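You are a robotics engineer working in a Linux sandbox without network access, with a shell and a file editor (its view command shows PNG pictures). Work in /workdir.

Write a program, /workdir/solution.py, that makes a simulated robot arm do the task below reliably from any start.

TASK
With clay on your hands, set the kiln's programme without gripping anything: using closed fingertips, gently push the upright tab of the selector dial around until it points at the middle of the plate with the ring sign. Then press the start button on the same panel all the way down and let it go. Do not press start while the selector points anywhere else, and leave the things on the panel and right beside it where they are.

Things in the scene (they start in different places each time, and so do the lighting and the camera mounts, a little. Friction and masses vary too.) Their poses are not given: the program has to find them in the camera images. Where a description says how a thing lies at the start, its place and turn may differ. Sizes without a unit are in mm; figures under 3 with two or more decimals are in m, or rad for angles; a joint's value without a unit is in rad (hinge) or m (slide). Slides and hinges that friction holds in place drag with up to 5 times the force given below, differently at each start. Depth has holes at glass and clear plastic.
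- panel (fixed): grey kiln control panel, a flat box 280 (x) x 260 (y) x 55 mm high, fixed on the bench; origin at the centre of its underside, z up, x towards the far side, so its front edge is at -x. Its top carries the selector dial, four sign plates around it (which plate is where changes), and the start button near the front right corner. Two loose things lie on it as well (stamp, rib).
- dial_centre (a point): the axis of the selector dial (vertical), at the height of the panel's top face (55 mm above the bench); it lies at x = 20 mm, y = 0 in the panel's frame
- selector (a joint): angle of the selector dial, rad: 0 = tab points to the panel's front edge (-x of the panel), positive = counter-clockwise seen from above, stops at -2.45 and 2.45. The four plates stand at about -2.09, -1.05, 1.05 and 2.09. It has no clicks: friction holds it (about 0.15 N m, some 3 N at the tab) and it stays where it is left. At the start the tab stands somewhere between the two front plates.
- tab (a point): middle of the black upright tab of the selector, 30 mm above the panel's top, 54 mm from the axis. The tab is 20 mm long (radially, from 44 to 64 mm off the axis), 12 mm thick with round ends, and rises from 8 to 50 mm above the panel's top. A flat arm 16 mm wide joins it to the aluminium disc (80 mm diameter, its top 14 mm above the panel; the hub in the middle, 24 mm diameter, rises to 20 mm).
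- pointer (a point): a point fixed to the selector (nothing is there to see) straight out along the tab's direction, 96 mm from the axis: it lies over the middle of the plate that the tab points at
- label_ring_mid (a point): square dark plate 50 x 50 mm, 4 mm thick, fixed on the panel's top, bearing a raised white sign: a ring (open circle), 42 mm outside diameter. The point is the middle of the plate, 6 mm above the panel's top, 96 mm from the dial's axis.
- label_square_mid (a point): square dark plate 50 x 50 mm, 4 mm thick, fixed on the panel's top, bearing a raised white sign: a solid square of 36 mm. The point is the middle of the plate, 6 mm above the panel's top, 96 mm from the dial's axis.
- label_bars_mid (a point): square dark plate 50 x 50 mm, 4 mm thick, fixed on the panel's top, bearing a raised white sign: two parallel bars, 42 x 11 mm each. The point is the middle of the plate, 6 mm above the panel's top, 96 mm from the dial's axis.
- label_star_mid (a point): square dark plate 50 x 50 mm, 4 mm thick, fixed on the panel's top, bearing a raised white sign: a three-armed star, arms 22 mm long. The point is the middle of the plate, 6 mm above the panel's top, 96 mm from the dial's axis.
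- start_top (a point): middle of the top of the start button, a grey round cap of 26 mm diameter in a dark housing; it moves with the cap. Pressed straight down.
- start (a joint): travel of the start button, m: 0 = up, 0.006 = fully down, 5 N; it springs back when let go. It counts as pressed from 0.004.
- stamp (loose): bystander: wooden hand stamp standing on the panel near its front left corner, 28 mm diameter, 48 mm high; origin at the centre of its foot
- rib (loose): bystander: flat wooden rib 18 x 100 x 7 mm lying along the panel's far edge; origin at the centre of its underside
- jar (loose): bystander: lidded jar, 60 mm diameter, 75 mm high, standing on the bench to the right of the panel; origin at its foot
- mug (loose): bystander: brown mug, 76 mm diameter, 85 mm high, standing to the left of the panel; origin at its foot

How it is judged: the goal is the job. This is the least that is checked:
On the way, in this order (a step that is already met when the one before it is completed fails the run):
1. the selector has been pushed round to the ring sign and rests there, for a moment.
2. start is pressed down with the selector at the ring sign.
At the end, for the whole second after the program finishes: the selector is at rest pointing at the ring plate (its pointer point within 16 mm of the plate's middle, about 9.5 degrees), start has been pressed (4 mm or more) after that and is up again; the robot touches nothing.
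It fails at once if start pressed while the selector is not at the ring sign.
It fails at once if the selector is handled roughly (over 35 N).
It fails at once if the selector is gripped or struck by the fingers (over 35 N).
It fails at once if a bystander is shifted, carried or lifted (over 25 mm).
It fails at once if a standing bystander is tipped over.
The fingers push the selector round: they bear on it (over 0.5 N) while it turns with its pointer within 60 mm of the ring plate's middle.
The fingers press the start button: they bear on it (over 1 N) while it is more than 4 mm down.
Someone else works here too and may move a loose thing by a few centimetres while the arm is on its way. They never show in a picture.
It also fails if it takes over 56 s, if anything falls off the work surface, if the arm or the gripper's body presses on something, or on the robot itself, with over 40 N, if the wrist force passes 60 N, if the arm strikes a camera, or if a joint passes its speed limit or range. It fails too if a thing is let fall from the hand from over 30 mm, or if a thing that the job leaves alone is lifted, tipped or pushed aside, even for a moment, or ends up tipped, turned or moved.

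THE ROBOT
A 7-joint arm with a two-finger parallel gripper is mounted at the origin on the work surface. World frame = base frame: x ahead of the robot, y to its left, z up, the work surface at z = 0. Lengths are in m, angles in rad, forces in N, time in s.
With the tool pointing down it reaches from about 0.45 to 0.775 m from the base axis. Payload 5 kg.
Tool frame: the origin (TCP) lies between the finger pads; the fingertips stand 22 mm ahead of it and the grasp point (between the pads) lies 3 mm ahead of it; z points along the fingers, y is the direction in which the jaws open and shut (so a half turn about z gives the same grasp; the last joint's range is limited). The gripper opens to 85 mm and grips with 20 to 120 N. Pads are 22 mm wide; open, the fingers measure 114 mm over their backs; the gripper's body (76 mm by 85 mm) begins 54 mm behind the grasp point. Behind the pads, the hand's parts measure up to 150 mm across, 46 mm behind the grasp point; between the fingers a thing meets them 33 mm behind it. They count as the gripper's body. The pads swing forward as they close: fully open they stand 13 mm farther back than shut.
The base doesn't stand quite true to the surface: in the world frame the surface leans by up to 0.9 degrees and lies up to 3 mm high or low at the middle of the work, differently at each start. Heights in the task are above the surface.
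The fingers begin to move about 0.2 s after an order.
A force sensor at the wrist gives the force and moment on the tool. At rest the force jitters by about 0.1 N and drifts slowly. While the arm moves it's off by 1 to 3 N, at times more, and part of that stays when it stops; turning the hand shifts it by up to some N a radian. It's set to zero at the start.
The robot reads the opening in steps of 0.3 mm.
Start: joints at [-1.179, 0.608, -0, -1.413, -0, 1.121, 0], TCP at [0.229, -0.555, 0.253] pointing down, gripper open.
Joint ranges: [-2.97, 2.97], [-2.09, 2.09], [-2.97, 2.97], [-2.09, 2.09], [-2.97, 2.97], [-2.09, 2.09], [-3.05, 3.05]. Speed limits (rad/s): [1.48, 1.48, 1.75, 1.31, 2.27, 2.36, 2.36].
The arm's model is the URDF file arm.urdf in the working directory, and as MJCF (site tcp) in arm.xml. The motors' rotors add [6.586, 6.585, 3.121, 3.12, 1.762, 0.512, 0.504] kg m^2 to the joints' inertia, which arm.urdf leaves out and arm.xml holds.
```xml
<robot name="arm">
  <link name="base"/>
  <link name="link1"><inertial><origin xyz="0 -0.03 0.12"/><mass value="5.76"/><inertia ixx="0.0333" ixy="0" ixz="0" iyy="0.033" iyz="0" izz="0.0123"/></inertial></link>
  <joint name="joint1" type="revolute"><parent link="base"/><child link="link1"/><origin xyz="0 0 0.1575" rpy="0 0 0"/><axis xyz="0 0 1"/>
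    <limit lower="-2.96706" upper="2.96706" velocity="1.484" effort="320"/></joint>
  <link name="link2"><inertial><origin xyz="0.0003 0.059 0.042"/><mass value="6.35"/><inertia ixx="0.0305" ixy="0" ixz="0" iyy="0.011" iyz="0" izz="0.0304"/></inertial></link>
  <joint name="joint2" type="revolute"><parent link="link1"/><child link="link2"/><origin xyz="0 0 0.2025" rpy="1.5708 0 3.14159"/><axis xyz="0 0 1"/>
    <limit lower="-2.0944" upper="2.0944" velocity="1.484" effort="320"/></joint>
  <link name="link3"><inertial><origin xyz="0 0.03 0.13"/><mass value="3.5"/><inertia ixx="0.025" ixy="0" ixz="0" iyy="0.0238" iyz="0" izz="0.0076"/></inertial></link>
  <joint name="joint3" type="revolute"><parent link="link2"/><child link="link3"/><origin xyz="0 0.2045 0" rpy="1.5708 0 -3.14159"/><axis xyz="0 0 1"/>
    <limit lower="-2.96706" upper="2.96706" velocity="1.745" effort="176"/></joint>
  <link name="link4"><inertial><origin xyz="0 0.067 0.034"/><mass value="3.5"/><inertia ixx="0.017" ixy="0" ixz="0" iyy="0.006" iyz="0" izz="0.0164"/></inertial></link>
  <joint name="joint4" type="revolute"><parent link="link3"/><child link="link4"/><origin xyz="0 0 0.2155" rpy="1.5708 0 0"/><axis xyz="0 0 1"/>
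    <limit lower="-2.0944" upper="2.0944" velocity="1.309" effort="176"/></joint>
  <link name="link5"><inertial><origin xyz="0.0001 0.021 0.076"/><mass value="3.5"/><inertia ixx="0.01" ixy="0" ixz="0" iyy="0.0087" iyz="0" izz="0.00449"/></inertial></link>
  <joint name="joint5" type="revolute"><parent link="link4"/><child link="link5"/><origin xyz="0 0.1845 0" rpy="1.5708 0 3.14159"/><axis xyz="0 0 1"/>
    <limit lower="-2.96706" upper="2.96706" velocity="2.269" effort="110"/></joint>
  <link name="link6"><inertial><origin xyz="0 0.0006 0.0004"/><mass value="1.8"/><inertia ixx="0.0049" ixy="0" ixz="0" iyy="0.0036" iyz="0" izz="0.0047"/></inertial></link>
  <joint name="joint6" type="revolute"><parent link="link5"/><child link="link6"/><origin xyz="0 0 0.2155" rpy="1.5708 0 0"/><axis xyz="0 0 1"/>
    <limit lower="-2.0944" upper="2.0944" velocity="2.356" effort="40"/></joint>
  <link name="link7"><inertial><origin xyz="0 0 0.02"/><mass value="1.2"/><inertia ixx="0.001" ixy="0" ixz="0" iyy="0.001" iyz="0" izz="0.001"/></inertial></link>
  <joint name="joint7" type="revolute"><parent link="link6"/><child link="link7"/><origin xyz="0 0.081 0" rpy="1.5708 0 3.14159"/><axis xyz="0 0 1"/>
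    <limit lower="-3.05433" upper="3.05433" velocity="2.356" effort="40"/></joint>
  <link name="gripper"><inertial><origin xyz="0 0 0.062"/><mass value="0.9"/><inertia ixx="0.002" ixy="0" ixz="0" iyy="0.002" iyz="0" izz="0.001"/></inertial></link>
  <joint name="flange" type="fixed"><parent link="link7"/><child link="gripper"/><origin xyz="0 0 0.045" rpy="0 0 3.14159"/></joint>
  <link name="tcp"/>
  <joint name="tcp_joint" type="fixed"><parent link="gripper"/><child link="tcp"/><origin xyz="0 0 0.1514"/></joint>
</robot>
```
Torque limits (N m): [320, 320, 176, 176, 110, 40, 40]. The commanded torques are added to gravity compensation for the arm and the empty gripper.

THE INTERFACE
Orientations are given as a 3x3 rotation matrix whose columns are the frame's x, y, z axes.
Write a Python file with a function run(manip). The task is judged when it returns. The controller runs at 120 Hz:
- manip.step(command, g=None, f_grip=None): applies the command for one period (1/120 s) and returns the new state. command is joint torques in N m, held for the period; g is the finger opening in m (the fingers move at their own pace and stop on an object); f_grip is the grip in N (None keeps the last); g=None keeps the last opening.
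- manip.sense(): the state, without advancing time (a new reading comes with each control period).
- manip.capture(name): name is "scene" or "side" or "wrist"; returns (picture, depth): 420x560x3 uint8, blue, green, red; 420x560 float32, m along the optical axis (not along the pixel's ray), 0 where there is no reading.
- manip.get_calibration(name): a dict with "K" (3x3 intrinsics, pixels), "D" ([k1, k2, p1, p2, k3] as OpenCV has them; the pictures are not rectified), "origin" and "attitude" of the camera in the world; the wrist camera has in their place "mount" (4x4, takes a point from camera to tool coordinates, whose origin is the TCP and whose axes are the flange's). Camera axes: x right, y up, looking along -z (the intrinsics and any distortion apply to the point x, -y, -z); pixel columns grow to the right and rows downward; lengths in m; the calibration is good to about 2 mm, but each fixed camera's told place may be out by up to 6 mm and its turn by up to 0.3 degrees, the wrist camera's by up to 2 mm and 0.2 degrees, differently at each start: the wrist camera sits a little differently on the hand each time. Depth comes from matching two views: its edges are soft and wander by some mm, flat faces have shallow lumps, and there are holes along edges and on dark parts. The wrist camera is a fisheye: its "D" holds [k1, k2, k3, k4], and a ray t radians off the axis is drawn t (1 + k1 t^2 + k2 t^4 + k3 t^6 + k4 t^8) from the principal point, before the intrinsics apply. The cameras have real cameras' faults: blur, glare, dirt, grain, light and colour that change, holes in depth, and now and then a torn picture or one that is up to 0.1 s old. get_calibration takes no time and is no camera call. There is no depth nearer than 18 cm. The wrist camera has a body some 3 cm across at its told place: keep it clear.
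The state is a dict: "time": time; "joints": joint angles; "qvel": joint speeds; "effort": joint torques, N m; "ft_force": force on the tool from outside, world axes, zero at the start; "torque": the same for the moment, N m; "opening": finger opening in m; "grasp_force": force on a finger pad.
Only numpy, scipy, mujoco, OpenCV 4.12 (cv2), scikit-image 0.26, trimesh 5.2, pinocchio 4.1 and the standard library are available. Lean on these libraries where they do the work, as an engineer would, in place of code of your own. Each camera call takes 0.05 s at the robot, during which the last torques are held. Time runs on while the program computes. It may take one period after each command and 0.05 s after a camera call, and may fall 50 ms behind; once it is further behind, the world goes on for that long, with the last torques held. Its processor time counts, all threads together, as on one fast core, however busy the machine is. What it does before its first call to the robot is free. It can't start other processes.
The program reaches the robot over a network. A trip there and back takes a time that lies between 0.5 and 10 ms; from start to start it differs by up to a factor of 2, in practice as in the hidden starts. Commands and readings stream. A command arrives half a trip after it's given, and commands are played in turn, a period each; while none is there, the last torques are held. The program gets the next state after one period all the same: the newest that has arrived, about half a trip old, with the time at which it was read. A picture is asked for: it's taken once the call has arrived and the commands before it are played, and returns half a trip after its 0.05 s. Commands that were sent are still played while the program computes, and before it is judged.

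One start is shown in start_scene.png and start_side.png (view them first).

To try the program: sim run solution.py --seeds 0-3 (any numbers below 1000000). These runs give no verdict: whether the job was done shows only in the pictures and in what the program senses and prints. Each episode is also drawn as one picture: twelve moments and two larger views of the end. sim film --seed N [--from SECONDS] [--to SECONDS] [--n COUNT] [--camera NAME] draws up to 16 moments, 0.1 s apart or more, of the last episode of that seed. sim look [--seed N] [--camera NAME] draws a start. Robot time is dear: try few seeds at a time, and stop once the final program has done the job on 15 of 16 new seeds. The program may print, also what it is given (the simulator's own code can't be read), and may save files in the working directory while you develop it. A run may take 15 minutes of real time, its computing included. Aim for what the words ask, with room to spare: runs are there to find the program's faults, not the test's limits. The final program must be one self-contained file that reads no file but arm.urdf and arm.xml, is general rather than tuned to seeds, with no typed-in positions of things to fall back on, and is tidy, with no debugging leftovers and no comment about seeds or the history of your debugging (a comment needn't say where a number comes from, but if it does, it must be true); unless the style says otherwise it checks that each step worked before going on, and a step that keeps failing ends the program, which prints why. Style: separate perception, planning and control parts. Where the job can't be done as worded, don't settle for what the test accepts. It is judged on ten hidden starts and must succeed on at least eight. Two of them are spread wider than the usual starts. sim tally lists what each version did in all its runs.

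View /workdir/start_scene.png

View /workdir/start_side.png

```bash
cd /workdir; ls -la; cat arm.xml; sim --help; nproc
```

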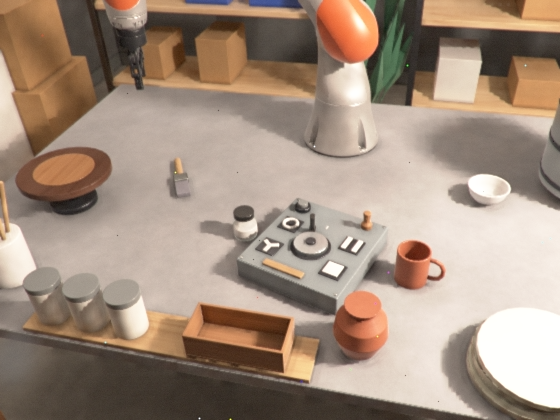

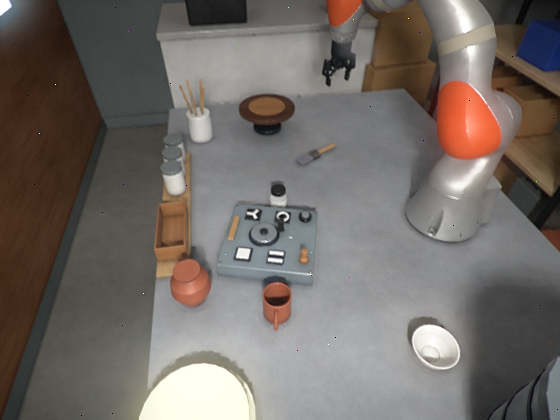

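```text
total 624
drwxr-xr-x  3 agent agent   4096 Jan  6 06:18 .
drwxr-xr-x 23 root  root    4096 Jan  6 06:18 ..
-rw-r--r--  1 agent agent   3293 Jan  1  1970 arm.urdf
-rw-r--r--  1 agent agent   2247 Jan  1  1970 arm.xml
drwxr-xr-x  2 agent agent   4096 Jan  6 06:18 pics
-rw-r--r--  1 agent agent 309525 Jan  1  1970 start_scene.png
-rw-r--r--  1 agent agent 305923 Jan  1  1970 start_side.png
<mujoco model="arm">
  <compiler angle="radian" eulerseq="XYZ"/>
  <worldbody>
    <body name="link1" pos="0 0 0.1575" euler="0 0 0">
      <joint name="joint1" axis="0 0 1" range="-2.96706 2.96706" armature="6.59"/>
      <inertial pos="0 -0.03 0.12" mass="5.76" fullinertia="0.0333 0.033 0.0123 0 0 0"/>
      <body name="link2" pos="0 0 0.2025" euler="1.5708 0 3.14159">
        <joint name="joint2" axis="0 0 1" range="-2.0944 2.0944" armature="6.58"/>
        <inertial pos="0.0003 0.059 0.042" mass="6.35" fullinertia="0.0305 0.011 0.0304 0 0 0"/>
        <body name="link3" pos="0 0.2045 0" euler="1.5708 0 -3.14159">
          <joint name="joint3" axis="0 0 1" range="-2.96706 2.96706" armature="3.12"/>
          <inertial pos="0 0.03 0.13" mass="3.5" fullinertia="0.025 0.0238 0.0076 0 0 0"/>
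          <body name="link4" pos="0 0 0.2155" euler="1.5708 0 0">
            <joint name="joint4" axis="0 0 1" range="-2.0944 2.0944" armature="3.12"/>
            <inertial pos="0 0.067 0.034" mass="3.5" fullinertia="0.017 0.006 0.0164 0 0 0"/>
            <body name="link5" pos="0 0.1845 0" euler="1.5708 0 3.14159">
              <joint name="joint5" axis="0 0 1" range="-2.96706 2.96706" armature="1.76"/>
              <inertial pos="0.0001 0.021 0.076" mass="3.5" fullinertia="0.01 0.0087 0.00449 0 0 0"/>
              <body name="link6" pos="0 0 0.2155" euler="1.5708 0 0">
                <joint name="joint6" axis="0 0 1" range="-2.0944 2.0944" armature="0.512"/>
                <inertial pos="0 0.0006 0.0004" mass="1.8" fullinertia="0.0049 0.0036 0.0047 0 0 0"/>
                <body name="link7" pos="0 0.081 0" euler="1.5708 0 3.14159">
                  <joint name="joint7" axis="0 0 1" range="-3.05433 3.05433" armature="0.504"/>
                  <inertial pos="0 0 0.02" mass="1.2" fullinertia="0.001 0.001 0.001 0 0 0"/>
                  <body name="gripper" pos="0 0 0.045" euler="0 0 3.14159">
                    <inertial pos="0 0 0.062" mass="0.9" diaginertia="0.002 0.002 0.001"/>
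                    <site name="tcp" pos="0 0 0.1514"/>
                  </body>
                </body>
              </body>
            </body>
          </body>
        </body>
      </body>
    </body>
  </worldbody>
</mujoco>usage: sim [-h] {run,look,film,tally} ...

positional arguments:
  {run,look,film,tally}

options:
  -h, --help            show this help message and exit
4
```

```bash
cd /workdir; sim run --help; sim look --help; sim film --help; ls pics
cat > probe.py <<'E'
import numpy as np, pickle, time
def run(manip):
    out={}
    print(manip.sense())
    for n in ("scene","side","wrist"):
        c=manip.get_calibration(n); print(n,c)
        out[n]=(manip.capture(n),c)
    out['s']=manip.sense()
    pickle.dump(out,open('probe.pkl','wb'))
E
sim run probe.py --seeds 0; ls . pics
```

```text
usage: sim run [-h] [--seeds SEEDS] [--film] program

positional arguments:
  program

options:
  -h, --help     show this help message and exit
  --seeds SEEDS
  --film
usage: sim look [-h] [--seed SEED] [--camera CAMERA]

options:
  -h, --help       show this help message and exit
  --seed SEED
  --camera CAMERA
usage: sim film [-h] [--seed SEED] [--from START] [--to STOP] [--n N]
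                [--camera CAMERA]

options:
  -h, --help       show this help message and exit
  --seed SEED
  --from START
  --to STOP
  --n N
  --camera CAMERA
seed 0: ran (1.45 s)
  peaks (forces smoothed over 0.04 s; joint_speed as a share of its limit): {'wrist_N': 0.39, 'joint_speed': 0.01}
  printed:
    {'time': 0.0, 'joints': array([-1.17901000e+00,  6.08336973e-01,  3.11869769e-05, -1.41360498e+00,
            1.91303057e-05,  1.12057213e+00,  2.13717606e-05]), 'qvel': array([-2.77761467e-03, -1.15139327e-03, -2.28762276e-03, -8.94730137e-05,
            1.30328640e-03,  4.25198091e-03,  4.21305389e-04]), 'effort': array([-1.95939797e-01, -5.79384477e+01, -5.39219329e-01,  2.40002195e+01,
           -6.55919152e-01, -1.62262686e-02,  4.03259197e-02]), 'ft_force': array([0., 0., 0.]), 'torque': array([-0.00222885, -0.0014417 , -0.00335254]), 'grasp_force': 0.0, 'opening': 0.085412}
    scene {'K': array([[532.7,   0. , 292.8],
           [  0. , 532.7, 218.6],
           [  0. ,   0. ,   1. ]]), 'D': array([-0.0148,  0.    ,  0.    ,  0.    ,  0.    ]), 'origin': array([1.54568161, 0.22302654, 0.89041628]), 'attitude': array([[-0.27086307, -0.59037911,  0.76031948],
           [ 0.96249192, -0.17887778,  0.20399033],
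           [ 0.01557263,  0.7870548 ,  0.6166865 ]])}
    side {'K': array([[358.79666667,   0.        , 279.5       ],
           [  0.        , 358.79666667, 209.5       ],
           [  0.        ,   0.        ,   1.        ]]), 'D': array([0., 0., 0., 0., 0.]), 'origin': array([0.70057156, 0.76727655, 0.84962991]), 'attitude': array([[-0.98774156, -0.09154408,  0.12643693],
           [ 0.15504976, -0.66908844,  0.72682888],
           [ 0.01806061,  0.73752311,  0.67508035]])}
    wrist {'K': array([[366.8875,   0.    , 279.5   ],
           [  0.    , 366.625 , 209.5   ],
           [  0.    ,   0.    ,   1.    ]]), 'D': array([-0.012,  0.   ,  0.   ,  0.   ]), 'mount': array([[ 6.52732290e-04,  9.55948418e-01,  2.93533979e-01,
             7.40768585e-02],
           [ 9.99998932e-01, -1.00781072e-03,  1.05842420e-03,
            -1.05470699e-02],
           [ 1.30762563e-03,  2.93532975e-01, -9.55948054e-01,
            -1.19770497e-01],
           [ 0.00000000e+00,  0.00000000e+00,  0.00000000e+00,
             1.00000000e+00]])}
1 run
.:
arm.urdf
arm.xml
pics
probe.pkl
probe.py
start_scene.png
start_side.png

pics:
```

```bash
cd /workdir; for s in 1 2 3 4 5 6; do sim look --seed $s; done; ls pics; python -c "
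import pickle,cv2,numpy as np
d=pickle.load(open('probe.pkl','rb'))
rows=[]
for n in ('scene','side','wrist'):
    (im,de),c=d[n]
    v=cv2.applyColorMap((np.clip(de/2,0,1)*255*4%256).astype('uint8'),cv2.COLORMAP_JET); v[de==0]=0
    rows.append(np.vstack([im,v]))
cv2.imwrite('v.png',np.hstack(rows))
import mujoco
m=mujoco.MjModel.from_xml_path('arm.xml');D=mujoco.MjData(m);D.qpos[:]=d['s']['joints'];mujoco.mj_forward(m,D);print(D.site_xpos,D.site_xmat.reshape(3,3))
"
```

View /workdir/v.png

```text
picture: /workdir/pics/look_1.png
picture: /workdir/pics/look_2.png
picture: /workdir/pics/look_3.png
picture: /workdir/pics/look_4.png
picture: /workdir/pics/look_5.png
picture: /workdir/pics/look_6.png
look_1.png
look_2.png
look_3.png
look_4.png
look_5.png
look_6.png
[[ 0.22903671 -0.55429846  0.25285985]] [[ 3.81866934e-01 -9.24217261e-01 -3.15597726e-04]
 [-9.24216859e-01 -3.81867062e-01  8.62265588e-04]
 [-9.17437116e-04 -3.75899766e-05 -9.99999578e-01]]
```

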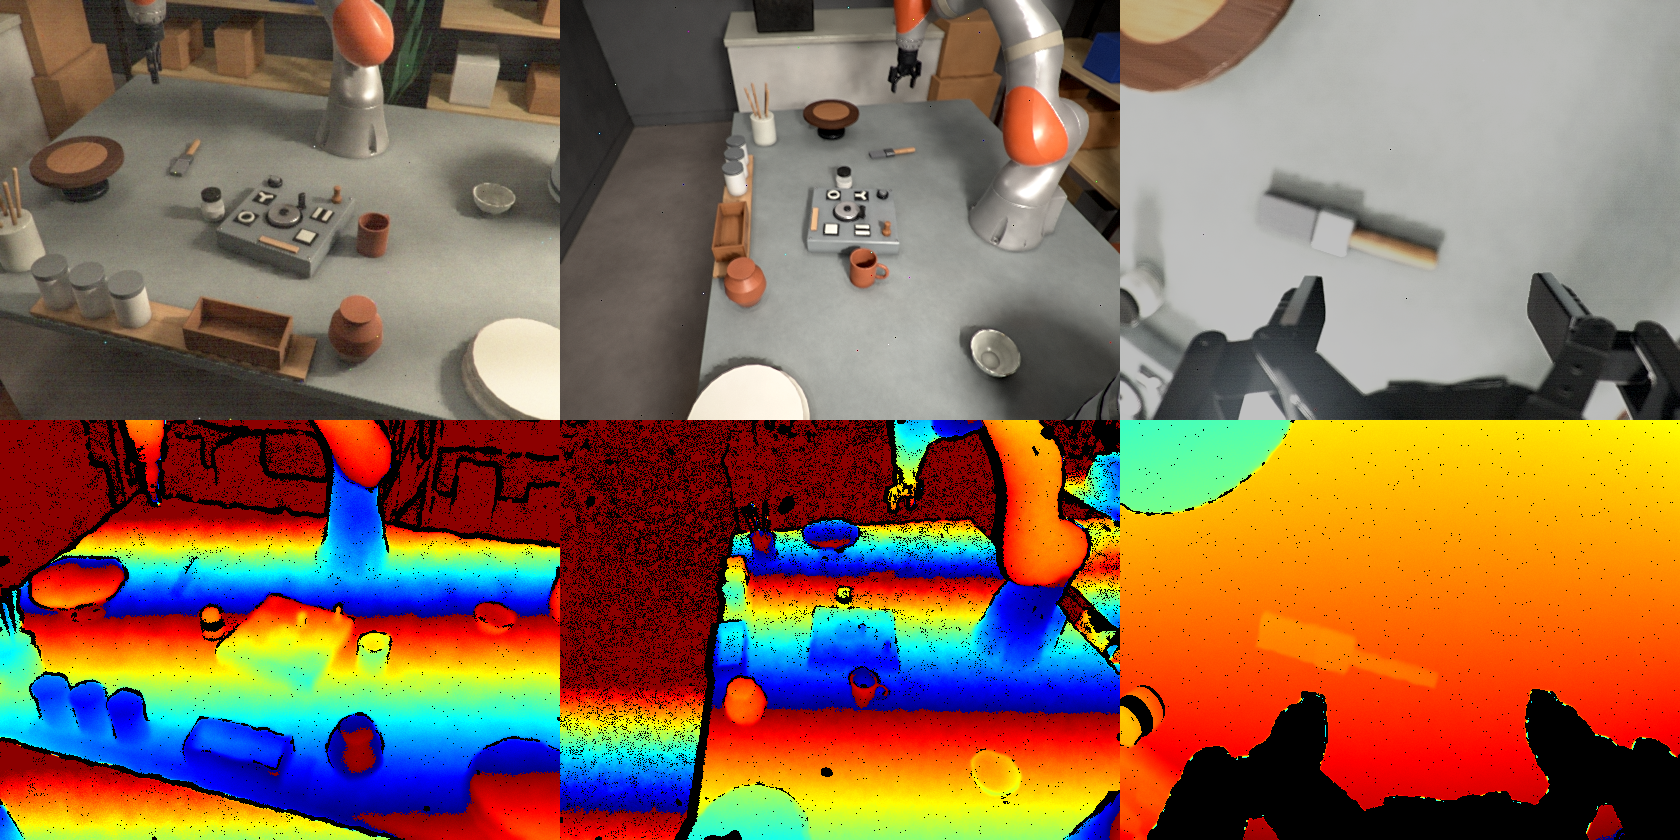

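```bash
cd /workdir; python -c "
import cv2,numpy as np
ims=[cv2.imread(f'pics/look_{i}.png') for i in range(1,7)]
print(ims[0].shape)
cv2.imwrite('v.png',np.vstack([np.hstack(ims[:3]),np.hstack(ims[3:])]))"
```

View /workdir/v.png

```text
(420, 560, 3)
```

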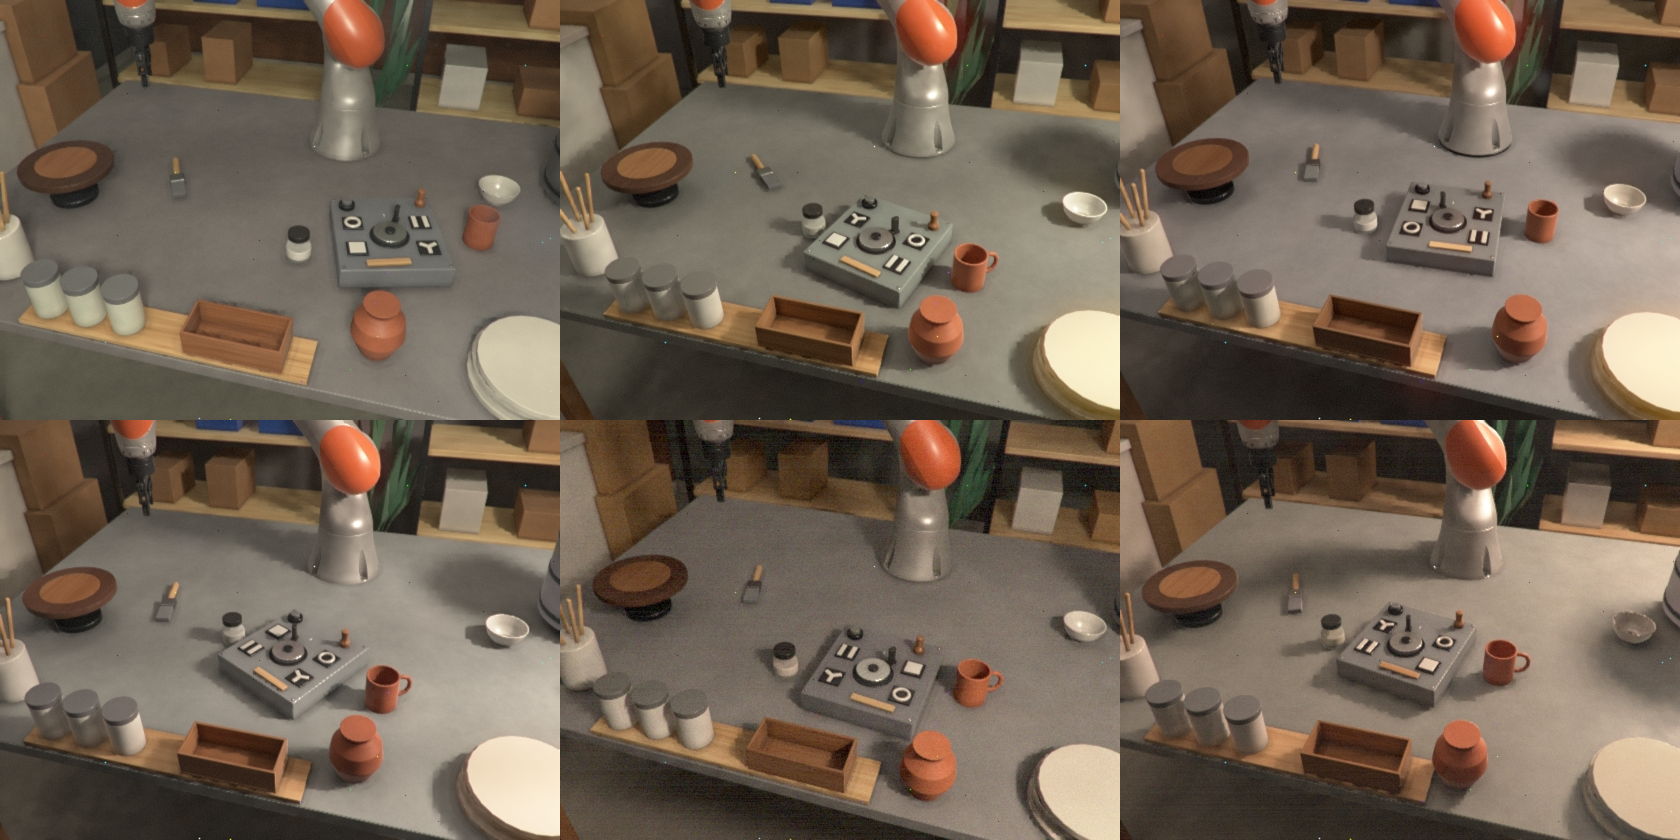

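```bash
cd /workdir; cat > base.py <<'E'
import cv2, mujoco, numpy as np, time, pickle
from scipy.spatial.transform import Rotation
cv2.setNumThreads(1)
DT=1/120
def down(yaw):
    c,s=np.cos(yaw),np.sin(yaw)
    return np.array([[c,s,0],[s,-c,0],[0,0,-1.]])
class Kin:
    def __init__(s):
        s.m=mujoco.MjModel.from_xml_path('arm.xml'); s.m.opt.gravity[:]=0; s.d=mujoco.MjData(s.m)
    def fk(s,q):
        s.d.qpos[:]=q; mujoco.mj_kinematics(s.m,s.d); return s.d.site_xpos[0].copy(), s.d.site_xmat[0].reshape(3,3).copy()
    def jac(s):
        mujoco.mj_comPos(s.m,s.d); J=np.zeros((6,7)); mujoco.mj_jacSite(s.m,s.d,J[:3],J[3:],0); return J
    def ik(s,p,R,q,n=2):
        q=q.copy(); f=[0,1,3,4,5,6]
        for _ in range(n):
            p0,R0=s.fk(q); e=np.r_[p-p0,cv2.Rodrigues(R@R0.T)[0].ravel()]
            q[f]+=np.linalg.solve(s.jac()[:,f],e)
        return q
    def tau(s,q,v,a):
        s.d.qpos[:]=q;s.d.qvel[:]=v;s.d.qacc[:]=a; mujoco.mj_inverse(s.m,s.d); return s.d.qfrc_inverse.copy()
class Arm:
    def __init__(s,manip,k):
        s.manip=manip;s.k=k;s.st=manip.sense();s.q=s.st['joints'].copy();s.v=np.zeros(7);s.I=np.zeros(7);s.log=[];s.g=None
        s.p,R=k.fk(s.q);s.yaw=np.arctan2(R[1,0],R[0,0])
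    def tick(s,q):
        v=(q-s.q)/DT;a=(v-s.v)/DT;e=s.q-s.st['joints'];ed=s.v-s.st['qvel']
        w=np.array([20,20,20,20,25,30,30.])
        s.I+=w*w*e*DT*4
        t=s.k.tau(s.st['joints'],v,np.clip(a,-10,10)+w*w*e+1.6*w*ed+s.I)
        s.log.append(np.r_[s.st['time'],s.q,s.st['joints'],s.st['qvel'],t,s.st['ft_force'],s.st['opening']])
        s.q,s.v=q,v; s.st=s.manip.step(t,g=s.g,f_grip=40)
    def hold(s,T):
        for _ in range(int(T/DT)): s.tick(s.q)
    def move(s,p,yaw,T):
        p0,y0=s.p,s.yaw;n=int(T/DT)
        for i in range(1,n+1):
            u=i/n;u=u**3*(10-15*u+6*u*u);s.p=p0+(p-p0)*u;s.yaw=y0+(yaw-y0)*u
            s.tick(s.k.ik(s.p,down(s.yaw),s.q))
def cloud(de,c,step=2):
    v,u=np.mgrid[0:420:step,0:560:step];z=de[::step,::step];ok=z>0
    n=cv2.undistortPoints(np.c_[u[ok],v[ok]].astype('f4')[:,None],c['K'],c['D'])[:,0]
    return (np.c_[n[:,0],-n[:,1],-np.ones(len(n))]*z[ok][:,None])@c['attitude'].T+c['origin']
def coarse(shots):
    P=np.vstack([cloud(de,c,1) for (im,de),c in shots])
    P=P[(abs(P[:,2]-.055)<.015)&(P[:,0]>.25)&(P[:,0]<1.)&(abs(P[:,1])<.5)]
    g=np.zeros((150,200),'u1');g[((P[:,0]-.25)/.005).astype(int),((P[:,1]+.5)/.005).astype(int)]=1
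    g=cv2.morphologyEx(g,cv2.MORPH_CLOSE,np.ones((3,3)));g=cv2.morphologyEx(g,cv2.MORPH_OPEN,np.ones((5,5)))
    c=max(cv2.findContours(g,cv2.RETR_EXTERNAL,cv2.CHAIN_APPROX_NONE)[0],key=cv2.contourArea)
    r=cv2.minAreaRect(c);print(r)
    return np.array([.25+r[0][1]*.005,-.5+r[0][0]*.005])
def run(manip):
    k=Kin();A=Arm(manip,k);out={'w':[]}
    out['f']=[(manip.capture(n),manip.get_calibration(n)) for n in('scene','side')]
    c=coarse(out['f']);A.st=manip.sense();print(c,A.st['time']);A.g=0.
    cal=manip.get_calibration('wrist')
    def shot():
        A.hold(.4)
        for _ in range(2):
            q0=A.st['joints'];im=manip.capture('wrist');A.st=manip.sense();out['w'].append((im,cal,q0,A.st['joints']));A.hold(.15)
    yaw=np.arctan2(c[1],c[0]);e=c/np.linalg.norm(c)
    A.move(np.r_[c-.055*e,.30],yaw,3);shot()
    A.move(np.r_[c-.035*e,.22],yaw,1);shot()
    A.move(np.r_[c+.0*e,.25],yaw+2.6,3);shot()
    out['log']=np.array(A.log)
    pickle.dump(out,open('d_%d_%d.pkl'%(c[0]*1000,c[1]*1000),'wb'))
E
sim run base.py --seeds 1,4,5; ls
```

```text
seed 1: ran (10.86 s, 0.05 s of it while the program computed)
  peaks (forces smoothed over 0.04 s; joint_speed as a share of its limit): {'wrist_N': 5.63, 'joint_speed': 0.81}
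  printed:
    ((136.90042114257812, 51.626556396484375), (59.26240921020508, 55.268638610839844), 75.0685806274414)
    [0.50813278 0.18450211] 0.15
seed 4: ran (10.81 s)
  peaks (forces smoothed over 0.04 s; joint_speed as a share of its limit): {'wrist_N': 5.43, 'joint_speed': 0.69}
  printed:
    ((93.60950469970703, 57.36223602294922), (59.972110748291016, 62.8369255065918), 28.178592681884766)
    [ 0.53681118 -0.03195248] 0.1
seed 5: ran (10.86 s, 0.05 s of it while the program computed)
  peaks (forces smoothed over 0.04 s; joint_speed as a share of its limit): {'wrist_N': 5.47, 'joint_speed': 0.69}
  printed:
    ((102.94093322753906, 72.91554260253906), (54.853694915771484, 60.93782043457031), 3.6913859844207764)
    [0.61457771 0.01470467] 0.15
seed 1 drawn, picture: /workdir/pics/film_4_1.png
seed 4 drawn, picture: /workdir/pics/film_4_4.png
seed 5 drawn, picture: /workdir/pics/film_4_5.png
3 run
arm.urdf
arm.xml
base.py
d_508_184.pkl
d_536_-31.pkl
d_614_14.pkl
pics
probe.pkl
probe.py
start_scene.png
start_side.png
v.png
```

```bash
cd /workdir; python -c "
import pickle,cv2,numpy as np,glob
rows=[];dr=[]
for f in sorted(glob.glob('d_*.pkl')):
    d=pickle.load(open(f,'rb'))
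    rows.append(np.hstack([w[0][0] for w in d['w'][::2]]))
    L=d['log'];e=L[:,1:8]-L[:,8:15]
    np.set_printoptions(precision=2,suppress=True,linewidth=200)
    print(f,'maxerr mrad',abs(e).max(0)*1e3)
    for w in d['w']: print('  drift',(w[3]-w[2])*1e3)
cv2.imwrite('v.png',np.vstack(rows))
for r in L[::30]: print('%.2f'%r[0],(r[1:8]-r[8:15])*1e3,r[22:29],r[29:32],r[32]*1e3)
"; python -c "import matplotlib"
```

View /workdir/v.png

```text
d_508_184.pkl maxerr mrad [0.45 0.4  0.17 0.73 0.53 0.9  0.32]
  drift [ 0.06  0.03  0.05 -0.04 -0.2  -0.06 -0.03]
  drift [-0.03 -0.04 -0.    0.21  0.1   0.16 -0.07]
  drift [-0.05 -0.05 -0.05  0.18  0.01  0.28 -0.15]
  drift [ 0.11 -0.08  0.07 -0.01 -0.42 -0.06  0.01]
  drift [ 0.02 -0.11 -0.05  0.03 -0.21  0.07  0.14]
  drift [-0.04 -0.03  0.03 -0.02  0.05 -0.01 -0.02]
d_536_-31.pkl maxerr mrad [0.28 0.4  0.24 0.69 0.21 0.86 0.31]
  drift [-0.1  -0.17  0.08  0.07  0.03  0.11 -0.11]
  drift [ 0.    0.13  0.03 -0.04 -0.05  0.18 -0.24]
  drift [-0.09  0.04 -0.06  0.    0.14  0.21  0.07]
  drift [ 0.01 -0.07 -0.1   0.09  0.06 -0.13  0.01]
  drift [ 0.11 -0.    0.18  0.04 -0.05 -0.01  0.09]
  drift [ 0.01  0.02  0.02 -0.17 -0.   -0.29 -0.1 ]
d_614_14.pkl maxerr mrad [0.32 0.41 0.21 0.7  0.19 0.88 0.33]
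  drift [-0.01  0.09  0.06 -0.12  0.02 -0.06  0.17]
  drift [-0.03 -0.04 -0.03  0.13 -0.02 -0.34  0.04]
  drift [-0.13  0.02 -0.16  0.24  0.11  0.06  0.22]
  drift [ 0.01  0.03  0.03 -0.1  -0.11  0.05  0.01]
  drift [ 0.05 -0.03 -0.03  0.08  0.    0.1  -0.07]
  drift [-0.1  -0.04  0.01 -0.01  0.14 -0.1   0.03]
0.15 [ 0.02 -0.   -0.01 -0.03 -0.   -0.   -0.01] [  2.44 -73.37  -0.42 -31.4   -1.19  -4.6    0.18] [-0.15 -0.21  0.12] 85.412
0.40 [ 0.13 -0.08  0.03 -0.1  -0.01 -0.01 -0.01] [ 3.83 -3.52  0.8  -2.15  0.14  0.02 -0.1 ] [-0.13 -0.84  0.29] 79.91000000000001
0.65 [ 0.16 -0.09 -0.06 -0.22 -0.01 -0.05 -0.01] [ 6.43 -4.34  0.89 -2.68  0.24 -0.11 -0.07] [-0.01 -0.4   0.19] 44.016000000000005
0.90 [ 0.2  -0.07 -0.06 -0.08  0.03 -0.01 -0.02] [ 8.21 -4.16  1.15 -2.04  0.09  0.01 -0.04] [-0.33 -1.08 -0.64] 4.716
1.15 [ 0.16  0.05 -0.08  0.04  0.04  0.05  0.07] [ 8.83 -1.04  0.65 -0.18  0.09  0.2   0.15] [-1.47 -1.26  2.89] 0.0
1.40 [ 0.27  0.12 -0.03  0.23 -0.03  0.07  0.08] [8.37 1.95 0.82 2.01 0.03 0.11 0.19] [-0.48 -3.12 -0.21] 0.0
1.65 [-0.    0.23 -0.03  0.25 -0.04  0.04  0.01] [ 4.74  4.5   0.25  3.19 -0.22  0.14  0.08] [-0.74  0.52 -0.53] 0.0
1.90 [-0.13  0.16  0.    0.25  0.01  0.02 -0.02] [-0.89  4.14 -0.62  2.67  0.09  0.15 -0.06] [-1.09 -1.45  0.06] 0.0
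2.15 [-0.25  0.02 -0.   -0.01 -0.01  0.01 -0.08] [-5.04  1.71 -1.05  1.31 -0.09  0.06 -0.11] [-1.82 -0.75  1.78] 0.0
2.40 [-0.21 -0.05  0.1  -0.12  0.03 -0.05 -0.04] [-4.66 -0.66 -0.79 -0.41  0.08  0.02 -0.03] [-2.42 -3.74  0.51] 0.0
2.65 [-0.17 -0.08  0.03 -0.17  0.02  0.01  0.02] [-4.7  -2.13 -0.94 -1.64 -0.15  0.   -0.01] [-1.55 -2.37  1.05] 0.0
2.90 [-0.06 -0.04  0.12 -0.17  0.05 -0.07  0.04] [-3.26 -2.07 -0.43 -1.64  0.05 -0.11  0.11] [-1.1  -2.58  0.33] 0.0
3.15 [ 0.01  0.03  0.08  0.01  0.01 -0.    0.01] [-0.24  0.5   0.08  0.02  0.09  0.02  0.04] [-1.99 -2.9  -0.15] 0.0
3.40 [ 0.03 -0.02 -0.03  0.02  0.02 -0.    0.01] [-0.49 -0.12 -0.07  0.07  0.05 -0.    0.02] [-1.86 -2.91 -0.22] 0.0
3.70 [-0.   -0.1  -0.03  0.04 -0.07 -0.02  0.01] [ 0.17  0.63  0.21 -0.5  -0.1  -0.09  0.03] [-1.78 -2.92 -0.19] 0.0
4.00 [ 0.01  0.14  0.01 -0.02  0.02 -0.18  0.02] [ 0.14  3.01 -0.03 -0.9   0.2  -0.3  -0.12] [-1.86 -2.95  0.  ] 0.0
4.25 [-0.02  0.18 -0.02 -0.02  0.02 -0.12  0.01] [-0.02  7.7  -0.02 -1.12  0.15 -0.49 -0.02] [-1.52 -2.2   1.33] 0.0
4.50 [ 0.04 -0.08  0.    0.05  0.06  0.04 -0.02] [-0.66 -0.39 -0.11  0.77  0.05 -0.    0.02] [-2.01 -2.38 -0.18] 0.0
4.75 [-0.04 -0.2  -0.05  0.04 -0.01  0.15  0.04] [ 0.25 -7.48  0.16  0.94 -0.13  0.34  0.05] [-1.76 -1.94 -0.69] 0.0
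5.00 [ 0.04  0.08  0.01 -0.08 -0.04 -0.05  0.  ] [ 0.57  0.21  0.01 -0.03 -0.14 -0.03  0.01] [-2.07 -2.96  0.33] 0.0
5.25 [-0.    0.05  0.   -0.01 -0.   -0.02  0.01] [ 0.18  0.99  0.34 -0.08  0.13 -0.07 -0.01] [-2.   -2.57  0.23] 0.0
5.61 [-0.04 -0.02 -0.07  0.09  0.19 -0.05  0.01] [ 0.28 -1.25 -0.14  0.75  0.22 -0.12 -0.04] [-1.8  -3.12 -0.6 ] 0.0
5.86 [-0.02 -0.01 -0.05  0.03 -0.    0.06 -0.04] [-0.46  0.08 -0.29  0.32 -0.05  0.06 -0.22] [-1.73 -3.33  0.2 ] 0.0
6.11 [-0.06  0.04 -0.02  0.08  0.01 -0.01 -0.23] [ 0.87  0.54  0.12  0.45  0.08 -0.03 -0.84] [-2.06 -3.03 -0.51] 0.0
6.36 [ 0.02 -0.   -0.03  0.03 -0.04  0.04 -0.29] [ 0.62 -0.48 -0.12  0.45  0.02  0.08 -1.15] [-1.47 -3.37 -0.32] 0.0
6.61 [ 0.03  0.02 -0.01 -0.03  0.01  0.02 -0.21] [ 0.22  0.37  0.14  0.03 -0.07  0.02 -1.18] [-1.63 -3.71 -1.05] 0.0
6.86 [ 0.03 -0.    0.02  0.01  0.03 -0.04 -0.13] [ 0.48  0.24  0.33  0.28  0.1   0.02 -1.14] [-1.1  -3.65 -1.51] 0.0
7.11 [-0.05  0.02 -0.04  0.    0.01  0.   -0.04] [-0.48  0.49  0.12  0.15  0.09  0.07 -0.91] [-1.52 -5.79 -0.53] 0.0
7.36 [ 0.02  0.01  0.01 -0.    0.01  0.01  0.08] [ 0.32  0.7   0.07  0.39  0.05  0.05 -0.46] [ 0.7  -5.48  0.56] 0.0
7.61 [ 0.04 -0.   -0.   -0.   -0.02  0.02  0.17] [ 0.87 -0.19  0.22 -0.04  0.05  0.04 -0.15] [ 2.03 -7.11 -0.14] 0.0
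7.86 [ 0.01 -0.04 -0.   -0.01 -0.01 -0.06  0.24] [-0.55 -0.43 -0.24 -0.08 -0.11 -0.04  0.17] [ 2.89 -6.16 -0.65] 0.0
8.11 [ 0.01  0.06 -0.05 -0.05  0.01  0.    0.28] [ 0.    0.92 -0.16 -0.41  0.07  0.05  0.49] [ 3.98 -5.08 -0.29] 0.0
8.36 [-0.02 -0.03  0.04 -0.04 -0.08 -0.    0.17] [ 0.22 -0.64 -0.   -0.24 -0.09  0.01  0.53] [ 4.15 -4.63  0.09] 0.0
8.61 [ 0.02 -0.01  0.04 -0.01 -0.    0.01  0.06] [-0.68  0.1   0.06 -0.35 -0.17 -0.02  0.27] [ 4.09 -4.53  0.11] 0.0
8.86 [ 0.02 -0.03 -0.04 -0.04 -0.05  0.02 -0.08] [-0.03  0.79 -0.28 -0.23 -0.07 -0.06  0.  ] [ 3.57 -4.67 -0.04] 0.0
9.11 [ 0.02  0.   -0.    0.01 -0.05  0.01 -0.05] [-0.38 -0.02 -0.28  0.12 -0.19 -0.02 -0.01] [ 3.79 -4.6   0.13] 0.0
9.46 [ 0.1   0.04 -0.04  0.   -0.11  0.11 -0.07] [ 0.39  0.61  0.17  0.02 -0.13 -0.01 -0.01] [ 3.8  -4.47  0.45] 0.0
Traceback (most recent call last):
  File "<string>", line 1, in <module>
    import matplotlib
ModuleNotFoundError: No module named 'matplotlib'
```

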